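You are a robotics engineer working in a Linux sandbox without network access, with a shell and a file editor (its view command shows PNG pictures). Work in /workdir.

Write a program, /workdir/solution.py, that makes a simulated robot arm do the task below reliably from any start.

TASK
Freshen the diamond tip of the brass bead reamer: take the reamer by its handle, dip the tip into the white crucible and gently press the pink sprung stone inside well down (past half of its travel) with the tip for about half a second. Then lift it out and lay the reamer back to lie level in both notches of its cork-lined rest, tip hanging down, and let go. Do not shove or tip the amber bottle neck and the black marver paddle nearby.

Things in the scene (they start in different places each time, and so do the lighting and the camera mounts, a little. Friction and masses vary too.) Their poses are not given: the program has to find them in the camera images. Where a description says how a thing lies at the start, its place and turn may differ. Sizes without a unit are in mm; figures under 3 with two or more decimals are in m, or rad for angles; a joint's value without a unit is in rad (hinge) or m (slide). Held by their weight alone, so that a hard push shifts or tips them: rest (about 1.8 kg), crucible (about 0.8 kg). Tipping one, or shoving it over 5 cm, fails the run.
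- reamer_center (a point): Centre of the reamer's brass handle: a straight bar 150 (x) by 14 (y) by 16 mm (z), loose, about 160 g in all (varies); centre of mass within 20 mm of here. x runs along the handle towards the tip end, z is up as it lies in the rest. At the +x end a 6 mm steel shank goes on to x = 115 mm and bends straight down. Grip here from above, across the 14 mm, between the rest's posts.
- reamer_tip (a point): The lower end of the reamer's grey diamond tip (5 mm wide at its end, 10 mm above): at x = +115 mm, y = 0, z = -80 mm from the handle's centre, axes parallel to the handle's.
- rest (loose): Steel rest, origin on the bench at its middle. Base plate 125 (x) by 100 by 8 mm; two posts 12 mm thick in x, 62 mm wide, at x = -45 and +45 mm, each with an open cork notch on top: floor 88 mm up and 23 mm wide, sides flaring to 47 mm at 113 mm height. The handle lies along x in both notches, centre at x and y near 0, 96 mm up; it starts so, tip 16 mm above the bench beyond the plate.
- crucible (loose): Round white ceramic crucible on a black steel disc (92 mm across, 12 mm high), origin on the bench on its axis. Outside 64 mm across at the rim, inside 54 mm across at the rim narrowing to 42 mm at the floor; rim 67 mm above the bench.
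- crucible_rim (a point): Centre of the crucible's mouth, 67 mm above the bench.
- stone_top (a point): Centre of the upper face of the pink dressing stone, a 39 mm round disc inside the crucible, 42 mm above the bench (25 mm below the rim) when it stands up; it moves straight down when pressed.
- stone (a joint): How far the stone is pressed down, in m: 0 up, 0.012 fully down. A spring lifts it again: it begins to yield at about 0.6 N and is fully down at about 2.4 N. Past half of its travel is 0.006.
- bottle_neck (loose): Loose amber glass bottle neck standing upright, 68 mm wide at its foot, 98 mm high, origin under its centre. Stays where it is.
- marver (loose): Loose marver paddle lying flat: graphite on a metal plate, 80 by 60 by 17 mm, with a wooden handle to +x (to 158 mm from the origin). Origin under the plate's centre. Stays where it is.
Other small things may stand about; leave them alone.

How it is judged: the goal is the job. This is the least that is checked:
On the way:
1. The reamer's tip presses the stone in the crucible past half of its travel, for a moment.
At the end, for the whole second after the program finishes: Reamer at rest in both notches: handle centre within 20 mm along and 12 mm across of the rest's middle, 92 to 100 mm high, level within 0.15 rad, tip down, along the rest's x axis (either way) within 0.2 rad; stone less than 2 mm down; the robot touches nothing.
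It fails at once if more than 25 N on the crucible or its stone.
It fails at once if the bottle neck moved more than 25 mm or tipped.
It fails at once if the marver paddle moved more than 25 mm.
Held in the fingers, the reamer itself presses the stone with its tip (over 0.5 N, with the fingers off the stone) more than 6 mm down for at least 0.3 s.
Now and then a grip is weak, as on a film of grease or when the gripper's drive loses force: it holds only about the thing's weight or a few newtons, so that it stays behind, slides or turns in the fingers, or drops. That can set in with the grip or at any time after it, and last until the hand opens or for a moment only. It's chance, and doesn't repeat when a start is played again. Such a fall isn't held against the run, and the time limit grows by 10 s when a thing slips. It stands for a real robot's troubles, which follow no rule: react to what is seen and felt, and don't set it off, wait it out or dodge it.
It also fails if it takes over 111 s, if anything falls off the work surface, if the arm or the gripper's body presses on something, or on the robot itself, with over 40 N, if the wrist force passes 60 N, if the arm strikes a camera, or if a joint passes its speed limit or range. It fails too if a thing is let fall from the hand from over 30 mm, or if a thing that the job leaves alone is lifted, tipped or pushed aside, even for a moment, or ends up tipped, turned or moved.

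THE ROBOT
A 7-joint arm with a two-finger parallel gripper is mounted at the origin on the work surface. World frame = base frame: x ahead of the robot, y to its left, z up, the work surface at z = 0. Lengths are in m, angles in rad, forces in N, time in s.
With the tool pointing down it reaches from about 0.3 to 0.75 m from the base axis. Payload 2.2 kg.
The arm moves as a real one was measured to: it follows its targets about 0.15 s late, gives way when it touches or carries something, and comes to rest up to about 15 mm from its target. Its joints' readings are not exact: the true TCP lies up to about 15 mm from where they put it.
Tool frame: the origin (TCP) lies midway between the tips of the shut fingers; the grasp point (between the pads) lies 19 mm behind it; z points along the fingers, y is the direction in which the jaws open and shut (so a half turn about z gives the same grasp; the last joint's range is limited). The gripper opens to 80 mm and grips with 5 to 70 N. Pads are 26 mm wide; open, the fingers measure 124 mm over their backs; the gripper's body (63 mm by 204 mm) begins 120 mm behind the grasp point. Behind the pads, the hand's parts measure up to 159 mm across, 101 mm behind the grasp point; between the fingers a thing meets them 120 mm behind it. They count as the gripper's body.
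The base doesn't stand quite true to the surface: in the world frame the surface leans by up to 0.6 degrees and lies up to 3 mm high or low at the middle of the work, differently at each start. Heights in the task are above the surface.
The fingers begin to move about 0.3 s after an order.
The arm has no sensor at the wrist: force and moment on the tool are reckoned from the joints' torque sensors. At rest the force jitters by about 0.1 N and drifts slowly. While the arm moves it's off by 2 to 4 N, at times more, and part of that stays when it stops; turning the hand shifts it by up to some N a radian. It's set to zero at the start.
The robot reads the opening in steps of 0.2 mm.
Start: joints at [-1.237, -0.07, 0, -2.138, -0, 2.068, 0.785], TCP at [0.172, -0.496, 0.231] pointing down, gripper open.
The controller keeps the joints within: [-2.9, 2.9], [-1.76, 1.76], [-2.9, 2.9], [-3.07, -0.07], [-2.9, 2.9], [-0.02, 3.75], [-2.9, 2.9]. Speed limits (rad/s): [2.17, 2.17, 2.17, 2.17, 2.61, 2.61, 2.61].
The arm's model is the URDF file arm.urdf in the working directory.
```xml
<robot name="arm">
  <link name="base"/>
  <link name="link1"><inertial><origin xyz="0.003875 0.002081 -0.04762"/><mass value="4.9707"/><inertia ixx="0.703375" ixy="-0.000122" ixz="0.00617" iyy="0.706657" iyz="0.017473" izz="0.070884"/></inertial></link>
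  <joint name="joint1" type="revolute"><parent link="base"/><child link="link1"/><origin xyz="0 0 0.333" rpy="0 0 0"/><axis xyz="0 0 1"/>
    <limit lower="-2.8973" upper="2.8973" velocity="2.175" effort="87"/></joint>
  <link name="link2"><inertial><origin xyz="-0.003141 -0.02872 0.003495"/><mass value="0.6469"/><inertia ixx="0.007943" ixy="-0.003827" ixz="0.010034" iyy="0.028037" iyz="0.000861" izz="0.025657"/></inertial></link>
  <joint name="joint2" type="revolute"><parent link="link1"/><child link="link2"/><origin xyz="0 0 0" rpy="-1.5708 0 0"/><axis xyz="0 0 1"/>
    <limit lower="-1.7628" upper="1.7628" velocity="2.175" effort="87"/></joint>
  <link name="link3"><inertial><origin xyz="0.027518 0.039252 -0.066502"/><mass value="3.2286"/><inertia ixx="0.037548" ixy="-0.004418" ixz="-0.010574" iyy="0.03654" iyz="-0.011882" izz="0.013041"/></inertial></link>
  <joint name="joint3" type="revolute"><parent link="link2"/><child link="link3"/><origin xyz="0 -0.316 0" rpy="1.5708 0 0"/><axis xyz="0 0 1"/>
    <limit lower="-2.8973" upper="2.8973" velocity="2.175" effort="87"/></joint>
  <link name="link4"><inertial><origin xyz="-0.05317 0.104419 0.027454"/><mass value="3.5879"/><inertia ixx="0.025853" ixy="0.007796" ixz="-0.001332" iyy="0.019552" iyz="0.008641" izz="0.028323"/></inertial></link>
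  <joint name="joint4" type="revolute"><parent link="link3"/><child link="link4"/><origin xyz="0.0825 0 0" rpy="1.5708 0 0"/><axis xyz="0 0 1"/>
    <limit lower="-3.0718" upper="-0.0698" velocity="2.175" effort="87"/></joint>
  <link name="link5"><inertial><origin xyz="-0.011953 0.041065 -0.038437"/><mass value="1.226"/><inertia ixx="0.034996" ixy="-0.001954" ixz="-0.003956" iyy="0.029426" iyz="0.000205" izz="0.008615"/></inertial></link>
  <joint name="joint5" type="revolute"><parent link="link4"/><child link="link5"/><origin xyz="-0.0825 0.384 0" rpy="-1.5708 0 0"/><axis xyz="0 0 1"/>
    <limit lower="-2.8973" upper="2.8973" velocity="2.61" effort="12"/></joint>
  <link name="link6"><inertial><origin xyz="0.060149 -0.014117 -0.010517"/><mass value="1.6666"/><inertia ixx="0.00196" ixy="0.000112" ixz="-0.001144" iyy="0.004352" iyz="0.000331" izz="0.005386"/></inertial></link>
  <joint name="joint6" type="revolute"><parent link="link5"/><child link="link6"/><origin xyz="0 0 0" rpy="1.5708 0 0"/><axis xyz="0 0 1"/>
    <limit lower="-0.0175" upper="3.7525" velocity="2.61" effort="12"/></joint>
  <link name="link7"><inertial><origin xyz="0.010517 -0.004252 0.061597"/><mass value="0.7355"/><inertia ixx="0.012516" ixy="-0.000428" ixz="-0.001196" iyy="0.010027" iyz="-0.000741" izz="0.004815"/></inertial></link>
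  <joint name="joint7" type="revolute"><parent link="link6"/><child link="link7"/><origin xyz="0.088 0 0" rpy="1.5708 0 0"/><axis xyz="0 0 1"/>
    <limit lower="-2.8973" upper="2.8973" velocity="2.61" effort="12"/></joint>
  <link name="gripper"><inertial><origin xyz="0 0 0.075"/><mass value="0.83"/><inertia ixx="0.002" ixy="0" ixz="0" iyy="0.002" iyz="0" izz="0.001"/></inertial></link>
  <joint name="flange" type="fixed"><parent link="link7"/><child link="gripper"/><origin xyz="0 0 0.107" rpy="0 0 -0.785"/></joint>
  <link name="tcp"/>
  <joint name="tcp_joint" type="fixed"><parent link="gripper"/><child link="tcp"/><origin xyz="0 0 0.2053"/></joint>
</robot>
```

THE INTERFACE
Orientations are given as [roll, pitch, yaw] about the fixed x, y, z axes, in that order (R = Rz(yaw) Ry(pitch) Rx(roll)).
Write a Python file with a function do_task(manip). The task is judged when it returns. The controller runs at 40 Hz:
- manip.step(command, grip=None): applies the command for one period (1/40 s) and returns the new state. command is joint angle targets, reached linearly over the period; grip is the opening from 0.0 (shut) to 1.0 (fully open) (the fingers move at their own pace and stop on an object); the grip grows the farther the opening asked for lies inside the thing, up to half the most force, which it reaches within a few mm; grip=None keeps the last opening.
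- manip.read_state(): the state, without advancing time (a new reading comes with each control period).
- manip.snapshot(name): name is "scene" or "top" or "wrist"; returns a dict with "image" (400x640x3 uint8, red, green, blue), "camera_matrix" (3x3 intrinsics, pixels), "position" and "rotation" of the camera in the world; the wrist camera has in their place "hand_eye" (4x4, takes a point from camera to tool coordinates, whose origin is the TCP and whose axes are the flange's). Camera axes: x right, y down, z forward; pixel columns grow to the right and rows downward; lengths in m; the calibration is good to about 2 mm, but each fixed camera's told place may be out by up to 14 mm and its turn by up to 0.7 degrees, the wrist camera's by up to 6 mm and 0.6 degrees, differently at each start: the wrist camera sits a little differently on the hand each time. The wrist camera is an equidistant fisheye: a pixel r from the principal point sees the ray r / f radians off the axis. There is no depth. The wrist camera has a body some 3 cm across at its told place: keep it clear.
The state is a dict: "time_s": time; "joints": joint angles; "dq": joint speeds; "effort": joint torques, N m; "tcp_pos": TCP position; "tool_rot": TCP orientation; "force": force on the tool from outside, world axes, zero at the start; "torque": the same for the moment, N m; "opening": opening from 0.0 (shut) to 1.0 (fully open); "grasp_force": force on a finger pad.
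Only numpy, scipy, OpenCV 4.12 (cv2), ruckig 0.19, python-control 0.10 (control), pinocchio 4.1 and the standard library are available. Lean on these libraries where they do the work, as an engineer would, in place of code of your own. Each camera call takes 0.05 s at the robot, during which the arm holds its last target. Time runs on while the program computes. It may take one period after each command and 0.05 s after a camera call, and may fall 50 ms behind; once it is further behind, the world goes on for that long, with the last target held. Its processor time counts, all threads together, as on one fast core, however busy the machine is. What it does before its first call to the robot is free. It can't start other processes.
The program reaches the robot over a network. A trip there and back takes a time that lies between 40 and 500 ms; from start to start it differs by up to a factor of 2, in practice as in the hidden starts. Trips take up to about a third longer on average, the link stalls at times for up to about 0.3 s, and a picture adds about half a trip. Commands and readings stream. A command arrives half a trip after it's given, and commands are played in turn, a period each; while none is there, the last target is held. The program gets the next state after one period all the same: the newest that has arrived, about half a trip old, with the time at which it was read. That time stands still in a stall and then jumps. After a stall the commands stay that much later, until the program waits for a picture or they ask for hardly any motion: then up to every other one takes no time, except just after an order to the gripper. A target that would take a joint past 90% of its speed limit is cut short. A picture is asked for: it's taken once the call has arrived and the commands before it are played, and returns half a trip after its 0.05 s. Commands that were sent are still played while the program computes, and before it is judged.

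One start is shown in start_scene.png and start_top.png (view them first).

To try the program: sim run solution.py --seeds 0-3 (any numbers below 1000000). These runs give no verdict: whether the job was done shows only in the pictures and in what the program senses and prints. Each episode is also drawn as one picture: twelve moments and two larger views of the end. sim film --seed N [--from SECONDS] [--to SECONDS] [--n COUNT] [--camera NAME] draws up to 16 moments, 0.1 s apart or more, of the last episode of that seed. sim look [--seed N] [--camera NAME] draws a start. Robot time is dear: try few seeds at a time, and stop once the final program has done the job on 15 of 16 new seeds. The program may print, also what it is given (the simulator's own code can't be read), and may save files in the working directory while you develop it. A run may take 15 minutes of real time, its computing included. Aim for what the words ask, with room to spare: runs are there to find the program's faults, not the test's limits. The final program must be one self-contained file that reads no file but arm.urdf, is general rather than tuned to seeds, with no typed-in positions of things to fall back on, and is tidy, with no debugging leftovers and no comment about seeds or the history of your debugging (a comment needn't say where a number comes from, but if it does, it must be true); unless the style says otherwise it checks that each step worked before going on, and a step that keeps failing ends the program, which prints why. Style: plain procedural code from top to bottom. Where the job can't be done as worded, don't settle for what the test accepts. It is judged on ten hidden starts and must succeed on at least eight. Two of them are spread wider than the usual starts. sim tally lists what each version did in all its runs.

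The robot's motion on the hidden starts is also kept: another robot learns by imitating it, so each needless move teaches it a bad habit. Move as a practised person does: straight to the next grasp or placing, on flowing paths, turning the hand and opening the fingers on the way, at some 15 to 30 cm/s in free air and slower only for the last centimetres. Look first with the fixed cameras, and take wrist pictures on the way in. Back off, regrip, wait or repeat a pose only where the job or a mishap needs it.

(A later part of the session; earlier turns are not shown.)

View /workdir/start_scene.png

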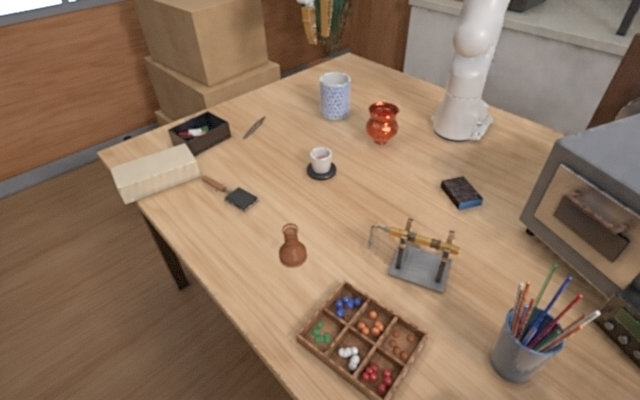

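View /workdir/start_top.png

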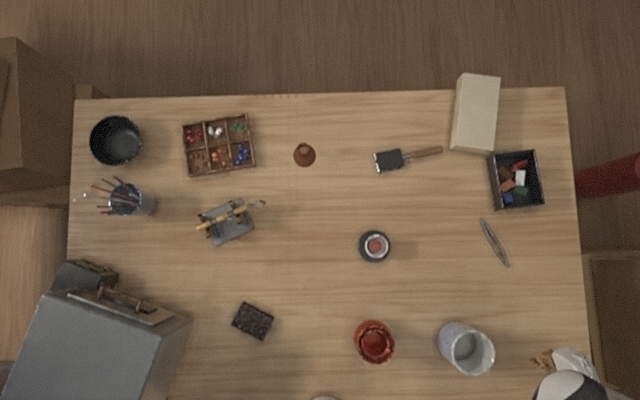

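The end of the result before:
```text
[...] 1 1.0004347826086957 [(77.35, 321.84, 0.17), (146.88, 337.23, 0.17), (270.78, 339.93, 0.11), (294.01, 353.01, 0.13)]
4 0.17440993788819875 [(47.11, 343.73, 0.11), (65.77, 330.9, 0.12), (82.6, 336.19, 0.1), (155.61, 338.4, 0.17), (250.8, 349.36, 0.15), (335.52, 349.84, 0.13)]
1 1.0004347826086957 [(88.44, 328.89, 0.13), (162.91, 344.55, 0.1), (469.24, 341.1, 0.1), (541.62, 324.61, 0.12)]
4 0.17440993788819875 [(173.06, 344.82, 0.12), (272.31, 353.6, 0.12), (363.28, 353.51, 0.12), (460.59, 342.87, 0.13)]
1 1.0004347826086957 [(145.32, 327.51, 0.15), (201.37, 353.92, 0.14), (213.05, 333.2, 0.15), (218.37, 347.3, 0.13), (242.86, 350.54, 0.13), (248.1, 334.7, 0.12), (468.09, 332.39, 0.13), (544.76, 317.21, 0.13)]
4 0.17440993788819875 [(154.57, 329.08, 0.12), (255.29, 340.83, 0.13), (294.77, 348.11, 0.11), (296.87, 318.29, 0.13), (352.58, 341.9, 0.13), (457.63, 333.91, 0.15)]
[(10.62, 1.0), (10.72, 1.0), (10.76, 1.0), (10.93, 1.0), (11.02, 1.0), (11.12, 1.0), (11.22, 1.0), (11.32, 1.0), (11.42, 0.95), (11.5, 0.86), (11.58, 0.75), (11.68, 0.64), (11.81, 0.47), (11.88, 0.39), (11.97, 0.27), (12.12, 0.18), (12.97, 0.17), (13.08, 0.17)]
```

```bash
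cd /workdir/dev; cat > t5.py <<'E'
from base import *
import pickle,glob
from scipy.optimize import least_squares
np.set_printoptions(suppress=True,linewidth=200,precision=2)
D=[pickle.load(open(f,'rb')) for f in sorted(glob.glob('p1_*'))]
p=D[0]['pics'][0][1]; H=p['hand_eye'];K=p['camera_matrix']
# seed, half opening, point, side, px
O=[(0,40,0,-1,77.35,321.84),(0,40,1,-1,146.88,337.23),(0,7,0,-1,155.61,338.4),(0,7,1,-1,250.8,349.36),(0,7,1,1,335.52,349.84),
(1,40,0,-1,88.44,328.89),(1,40,1,-1,164.9,344.3),(1,40,1,1,469.24,341.1),(1,40,0,1,541.62,324.61),(1,7,0,-1,173.06,344.82),(1,7,1,-1,272.31,353.6),(1,7,1,1,363.28,353.51),(1,7,0,1,460.59,342.87),
(2,40,1,-1,145.32,327.51),(2,40,1,1,468.09,332.39),(2,40,0,1,544.76,317.21),(2,7,0,-1,154.57,329.08),(2,7,1,-1,255.29,340.83),(2,7,1,1,352.58,341.9),(2,7,0,1,457.63,333.91),
(1,40,2,-1,250.2,223.9),(1,40,2,1,379.1,222.8),(1,40,3,-1,252.5,258.2),(1,40,3,1,376.5,258.2),(0,40,2,-1,242.3,222),(2,40,2,-1,246.2,213.5)]
def res(x):
    pts=[x[0:3],x[3:6],[x[6],x[7],0],[-x[6],x[7],0]]; c=x[8:].reshape(3,6); r=[]
    for s,h,i,sd,u,v in O:
        P=np.array([pts[i][0],sd*(h+pts[i][1]),pts[i][2]])/1000
        r+=list((project(dict(K=K,T=H@pose(c[s,:3]/1000,c[s,3:]/1000),fisheye=True),P)-[u,v])/.5)
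    return np.r_[r,(c/[3.5,3.5,3.5,6,6,6]).ravel(),x[7]/.3]
r=least_squares(res,np.r_[13,30,-90,13,7,-90,10,0,np.zeros(18)],loss='soft_l1'); print(r.x[:8],r.x[8:].reshape(3,6),r.fun*.5,sep='\n')
E
python3 t5.py
```

```text
[  12.58   35.09 -118.07   12.16    5.52 -117.66   12.06    0.37]
[[ 3.82 -1.74  0.95  0.47 -0.29  2.3 ]
 [-3.26 -2.21  2.02  2.07  5.64  3.92]
 [ 0.87  3.31  5.93 -0.93 -5.2  -5.45]]
[ 0.44  0.1   0.12 -0.24 -0.09 -0.1  -1.38 -0.29  3.24  0.86  0.56 -0.07 -0.95 -0.47  0.22  0.03  0.55  0.68  0.18  0.28  0.11  0.5  -0.28 -0.29 -0.13 -0.34  0.11  0.11 -0.57 -0.09  0.59  0.21 -0.06
 -0.09  0.57 -0.13 -0.33  0.39  0.12 -0.43  0.15 -0.32 -0.74  0.23  0.33  0.27 -0.46 -0.35 -0.63  0.03 -0.47  0.05  0.55 -0.25  0.14  0.04 -0.02  0.19 -0.47 -0.32  0.29  0.17  0.47  0.33  0.12  0.47
  0.85 -0.08 -0.43 -0.45  0.62]
```

```bash
cd /workdir/dev; cat > vis.py <<'E'
from base import *
import itertools
GREY = np.array([-1, 0, 1]) / 0.30
YELLOW = np.array([0, 1, -1]) / 0.22
PINK = np.array([1, -1.5, 0.5]) / 0.25
DARK = np.array([-1, -1, -1]) / 1.0
ANY = np.zeros(3)

def line(start, end, outward, colour, count):
    points = np.linspace(start, end, count)
    along = (points[-1] - points[0]) / np.linalg.norm(points[-1] - points[0])
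    return np.array([np.r_[np.r_[p, along, outward] / 1000, colour] for p in points])
def circle(centre, radius, outward, colour, count, axes=((1, 0, 0), (0, 1, 0))):
    rows = []
    for a in np.linspace(0, 2 * np.pi, count, endpoint=False):
        out, along = np.array([[np.cos(a), np.sin(a)], [-np.sin(a), np.cos(a)]]) @ axes
        rows.append(np.r_[np.r_[centre + radius * out, along, outward * out] / 1000, colour])
    return np.array(rows)
def mirrored(axis, *edges):
    edges = np.vstack(edges); twin = edges.copy(); twin[:, axis:9:3] *= -1
    return np.vstack([edges, twin])
XZ=((1,0,0),(0,0,1))
FINGERS = mirrored(1, circle((12.4,75.1,-118),1.5,1.2,DARK,10,XZ), circle((12.4,45.5,-118),1.5,1.2,DARK,10,XZ),
   line((-12,40.3,-5),(-12,40.3,-80),(-2,0,0),ANY,12), line((-9,40.3,0),(9,40.3,0),(0,-2,0),YELLOW,5), line((12,42,-4),(12,52,-40),(0,2,0),DARK,8))
PLATE = np.vstack([mirrored(1, line((-56,50,8),(30,50,8),(0,4,0),GREY,22), line((62.5,16,8),(62.5,46,8),(4,0,0),GREY,10), line((-62.5,42,8),(-62.5,48,8),(-4,0,0),GREY,5))])
CRUCIBLE = np.vstack([circle((0,0,11),46,4,DARK,60), circle((0,0,66),32,3,-DARK,48)])
STONE = circle((0,0,42),19.5,4,PINK,48)
HANDLE = np.vstack([mirrored(1, line((-72,7,7),(-42,7,7),(0,3,0),YELLOW,8), line((-16,7,7),(16,7,7),(0,3,0),YELLOW,8), line((42,7,7),(72,7,7),(0,3,0),YELLOW,12),
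   line((77,6,0),(85,6,0),(0,3,0),GREY,3), line((91,3,0),(112,3,0),(0,2.5,0),GREY,8)),
   line((75,-4,7),(75,4,7),(3,0,0),YELLOW,6), line((-75,-4,7),(-75,4,7),(-3,0,0),YELLOW,4), line((118,-1,-2),(118,1,-2),(3,0,0),GREY,4),
   mirrored(0, line((19,-5,8),(19,5,8),(3,0,0),YELLOW,4), line((38,-5,8),(38,5,8),(-3,0,0),YELLOW,4))])

def wrist_view(p, tool, mount, opening):
    im = p["image"].astype(np.float32)
    v = dict(image=im, log=np.log(cv2.GaussianBlur(im,(0,0),1.0)+8), K=np.array(p["camera_matrix"]), T=tool@mount, fisheye=True, clear=np.zeros(im.shape[:2],np.float32))
    v["clear"][3:-3,3:-3]=1
    if opening is not None:
        for s in (-1,1):
            hide(v, apply(tool,[(x,s*(0.04*opening+y),z) for x in(-.013,.013) for y,z in((0,0),(0,-.125),(.04,-.125),(.023,-.07))]))
    return v
def hide(v, pts):
    hull = cv2.convexHull(project(v,pts).round().astype(np.int32))
    cv2.fillConvexPoly(v["clear"], hull, 0); cv2.polylines(v["clear"],[hull],True,0,4)
def nudges(x):
    x=np.atleast_2d(x); T=np.tile(np.eye(4),(len(x),1,1)); T[:,:3,3]=x[:,:3]; T[:,:3,:3]=Rotation.from_rotvec(x[:,3:]).as_matrix(); return T
def grid(x=(0,),y=(0,),z=(0,),roll=(0,),pitch=(0,),yaw=(0,)): return nudges(np.array(list(itertools.product(x,y,z,roll,pitch,yaw)),float))
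def span(r,s): return np.arange(-r,r+s/2,s)
def match(edges, step):
    colour = edges[:,9:]
    return np.where(colour.any(1), (step*colour).sum(-1), np.linalg.norm(step,axis=-1)/0.4)
def search(view, edges, poses):
    pts = np.vstack([edges[:,:3]-edges[:,6:9], edges[:,:3]+edges[:,6:9]])
    px = project(view, pts @ poses[:,:3,:3].transpose(0,2,1) + poses[:,None,:3,3])
    inside, outside = np.split(sample(view["log"],px),2,1)
    clear = np.minimum(*np.split(sample(view["clear"],px),2,1))
    score = (np.clip(match(edges, inside-outside),-.3,1)*clear).sum(1)
    return poses[score.argmax()]
def find_edges(view, edges, T, reach):
    px = project(view, apply(T, edges[:,:3]))
    along = project(view, apply(T, edges[:,:3]+edges[:,3:6]))-px
    out = project(view, apply(T, edges[:,:3]+edges[:,6:9]))-px
    n = along[:,::-1]*[1,-1]/np.linalg.norm(along,axis=1,keepdims=True)
    n *= np.sign((n*out).sum(1,keepdims=True))
    offs = span(reach+2.5, 0.5)
    probe = px + offs[:,None,None]*n
    rgb, lg = sample(view["image"],probe), sample(view["log"],probe)
    sharp = np.linalg.norm(rgb[2:-6]+rgb[3:-5]-rgb[5:-3]-rgb[6:-2],axis=-1)
    like = np.clip(match(edges, lg[:-8]-lg[8:]),0,1)[1:-1]
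    a,b,c = sharp[:-2],sharp[1:-1],sharp[2:]
    merit = np.sqrt(b)*like*((b>=a)&(b>c)&(like>0.2))*(sample(view["clear"],probe[5:-5])>0.99)
    best = merit.argmax(0), np.arange(len(px))
    shift = offs[5:-5][best[0]] + 0.25*(a[best]-c[best])/np.minimum(a[best]-2*b[best]+c[best],-1e-6)
    return px+n*shift[:,None], n, merit[best]>0, sample(view["clear"],px[None])[0]>0.99
def fit(view, edges, T, slack, reaches=(5,3,2), dbg=None):
    slack=np.array(slack,float); x=np.zeros(6)
    for reach in reaches:
        seen,n,ok,clear = find_edges(view,edges,T@nudges(x*slack)[0],reach)
        for _ in range(4):
            P = T@nudges((x+np.vstack([np.zeros(6),1e-3*np.eye(6)]))*slack)
            r = ((project(view, edges[:,:3]@P[:,:3,:3].transpose(0,2,1)+P[:,None,:3,3])-seen)*n).sum(-1)
            J=(r[1:]-r[0])/1e-3; r=r[0]
            w = ok/(1+(r/(0.25*reach))**2)
            x -= np.linalg.solve((J*w)@J.T+np.eye(6), J@(w*r)+x)
    T=T@nudges(x*slack)[0]
    if dbg is not None: dbg.append((project(view,apply(T,edges[:,:3])),seen[ok],r,ok))
    return T, (ok&clear&(abs(r)<1)).sum()/max(clear.sum(),len(edges)/3)
def draw(im,dbg,box,f):
    x0,y0,x1,y1=box; o=cv2.resize(np.ascontiguousarray(im[y0:y1,x0:x1,::-1]).astype(np.uint8),None,fx=f,fy=f,interpolation=cv2.INTER_CUBIC)
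    for a,b,*_ in dbg:
        for P,c in((a,(0,255,0)),(b,(0,0,255))):
            for p in P: cv2.circle(o,tuple(int(t) for t in np.clip((p-[x0,y0]+.5)*f,-1e4,1e4)),1,c,-1)
    return o
E
cat > t6.py <<'E'
from vis import *
import pickle,glob,time
np.set_printoptions(suppress=True,linewidth=200,precision=1)
D=[pickle.load(open(f,'rb')) for f in sorted(glob.glob('p1_*'))]
sh=lambda T:np.r_[T[:3,3],Rotation.from_matrix(T[:3,:3]).as_euler('xyz')]*1000
A=[];B=[];C=[]
for d in D:
    H=d['pics'][0][1]['hand_eye']
    for i in (0,2,1):
        t=time.process_time();dbg=[];v=wrist_view(d['pics'][i][1],np.eye(4),H,None); s=span(.007,.001)
        T=search(v,FINGERS,grid(s,s,s)); T,qq=fit(v,FINGERS,T,[.003]*3+[.008]*3,dbg=dbg); print('fing',sh(T),qq,time.process_time()-t)
    A.append(draw(v['image'],dbg,(40,200,590,400),3)); M=np.linalg.inv(T)@H
    for i in (1,3,2):
        tag,p,_,s,_=d['pics'][i]; v=wrist_view(p,fk(s['joints']),M,s['opening']);dbg=[];t=time.process_time()
        T=search(v,PLATE,d['R']@grid(span(.05,.004),span(.05,.004),yaw=span(.1,.05))); T,q1=fit(v,PLATE,T,[.01,.01,.02,0,0,.1],dbg=dbg)
        R=search(v,HANDLE,T@grid(span(.012,.002),span(.008,.002),[.096],yaw=span(.06,.02))); R,q2=fit(v,HANDLE,R,[.01,.01,.02,0,0,.1],dbg=dbg)
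        print(tag,sh(T),round(q1,2),sh(R),round(q2,2),round(time.process_time()-t,2))
    xs=np.arange(-85,125,.25); prof=sample(v['image'],project(v,apply(R,np.array([[(x/1e3,y/1e3,.008) for x in xs] for y in(-2,0,2)])))).mean((0,2))
    from scipy.signal import find_peaks; print(xs[find_peaks(-prof,prominence=12)[0]])
    B.append(draw(v['image'],dbg,(210,30,370,310),4))
    for i in (4,6,5):
        tag,p,_,s,_=d['pics'][i]; v=wrist_view(p,fk(s['joints']),M,s['opening']);dbg=[]
        T=search(v,np.vstack([CRUCIBLE,STONE])[::2],pose(d['c'])@grid(span(.05,.004),span(.05,.004))); T,q1=fit(v,CRUCIBLE,T,[.01,.01,.02,.02,.02,0],dbg=dbg)
        S,q2=fit(v,STONE,T,[0,0,.02,0,0,0],dbg=dbg); S2,_=fit(v,STONE,T,[.002,.002,.1,0,0,0]);r,ok=dbg[0][2:]
        print(tag,sh(T),round(q1,2),sh(np.linalg.inv(T)@S)[2:3],sh(np.linalg.inv(T)@S2)[:3],round(q2,2),np.median(r[:60][ok[:60]]).round(2),np.median(r[60:][ok[60:]]).round(2))
    C.append(draw(v['image'],dbg,(210,0,370,130),4))
cv2.imwrite('g.png',np.vstack(A));cv2.imwrite('m.png',np.vstack([np.hstack(B),np.hstack(C)]))
E
OMP_NUM_THREADS=1 python3 t6.py
```

View /workdir/dev/m.png

View /workdir/dev/g.png

```text
fing [-0.4 -3.2 -2.4  0.4  0.6  3.3] 0.6777777777777778 0.12926070000000006
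fing [-0.5 -3.1 -2.1 -5.9  3.7 -0.6] 0.5777777777777777 0.07446874700000006
fing [-0.6 -3.4 -2.  -5.4  2.3 -1.5] 0.4666666666666667 0.07168456499999998
r20 [  470.4   327.     -0.7     0.      0.  -1185.4] 0.93 [  465.5   330.7    92.7     0.      0.  -1182.1] 0.81 0.08
r19c [  470.    327.1     0.7     0.      0.  -1185.5] 0.95 [  465.2   330.5    92.3     0.      0.  -1182.7] 0.79 0.07
r14 [  468.4   327.8     0.7     0.      0.  -1183.1] 0.99 [  463.6   331.2    94.1     0.      0.  -1181.3] 0.8 0.07
[-73.  -34.  -29.8 -25.5 -21.5 -17.2  19.5  24.   27.8  32.2  36.5  77.2  90.8 114.5]
c19 [ 484.7 -233.1    4.9   -5.5   12.    -0. ] 0.72 [-0.1] [0.  0.5 0.5] 0.9 -0.02 0.0
c13 [ 484.4 -231.     3.8    1.8   18.6    0. ] 0.67 [1.6] [-1.   2.7  5. ] 0.6 0.25 -0.1
c16 [ 484.5 -231.9    4.9   -2.3   15.    -0. ] 0.68 [-0.6] [-1.   2.4  3.9] 0.73 0.23 -0.04
fing [-1.5  2.3 -2.7  6.4 -0.6 -2.4] 0.6888888888888889 0.09091360999999987
fing [-1.8  2.2 -2.9  3.9 -1.4 -1.6] 0.6222222222222222 0.07136510500000015
fing [-1.9  2.1 -2.7  5.1 -0.8  1.3] 0.6666666666666666 0.064230499
r20 [  601.1   140.3     0.8     0.      0.  -1925.8] 0.96 [  599.6   136.8    91.4     0.      0.  -1934.4] 0.5 0.07
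r19c [  600.9   140.4     0.5     0.      0.  -1919.7] 0.96 [  599.9   136.1    92.9     0.      0.  -1937.4] 0.57 0.07
r14 [  599.7   141.9     1.6     0.      0.  -1920.8] 0.97 [  597.8   137.    100.7     0.      0.  -1924.4] 0.52 0.07
[-35.  -30.8 -26.8 -22.5 -18.8  17.8  21.8  26.   30.   34.2  74.5  86.8 112.5]
c19 [491.7 -86.7   3.5 -17.5 -20.5   0.2] 0.79 [-3.8] [ 1.6  4.  12.4] 0.73 0.03 0.01
c13 [491.  -84.3   3.   -6.6 -20.8   0.1] 0.83 [-2.5] [ 1.   3.5 10.2] 0.83 0.02 -0.0
c16 [491.4 -85.5   3.5 -15.8 -20.6   0.2] 0.75 [-4.1] [ 1.3  3.9 12.1] 0.75 0.01 0.03
fing [ 5.3 -0.2 -4.7 -6.2  2.6  1.1] 0.6555555555555556 0.06399554899999993
fing [ 4.7 -0.4 -4.9 -4.8  2.8  7.7] 0.5 0.06458852000000004
fing [ 5.  -0.5 -5.  -4.6  6.   4.2] 0.6111111111111112 0.062285267999999894
r20 [  678.8    41.8     2.2     0.      0.  -1654.6] 0.77 [  674.6    47.8    96.5     0.      0.  -1649.1] 0.55 0.07
r19c [  678.5    42.2     0.5     0.      0.  -1647.9] 0.72 [  674.5    47.8    89.4     0.      0.  -1645.4] 0.74 0.07
r14 [  677.8    43.1     1.8     0.      0.  -1651.7] 0.78 [  673.8    48.6    98.4     0.      0.  -1652.2] 0.56 0.07
[-34.5 -30.2 -26.2 -22.2 -18.2  18.   22.2  26.5  30.2  34.5  75.5  88.5 112. ]
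c19 [ 612.6 -332.5    3.3  -11.7  -11.3    0.1] 0.82 [-1.8] [-1.   4.4 12.1] 0.85 0.13 -0.06
c13 [ 613.  -330.9    3.   -10.9  -13.5    0.1] 0.81 [-1.6] [-1.3  4.4 10.6] 0.88 -0.04 0.12
c16 [ 612.9 -331.8    3.5  -14.2  -14.4    0.1] 0.84 [-2.2] [-1.1  4.3 10.4] 0.79 -0.02 0.1
```

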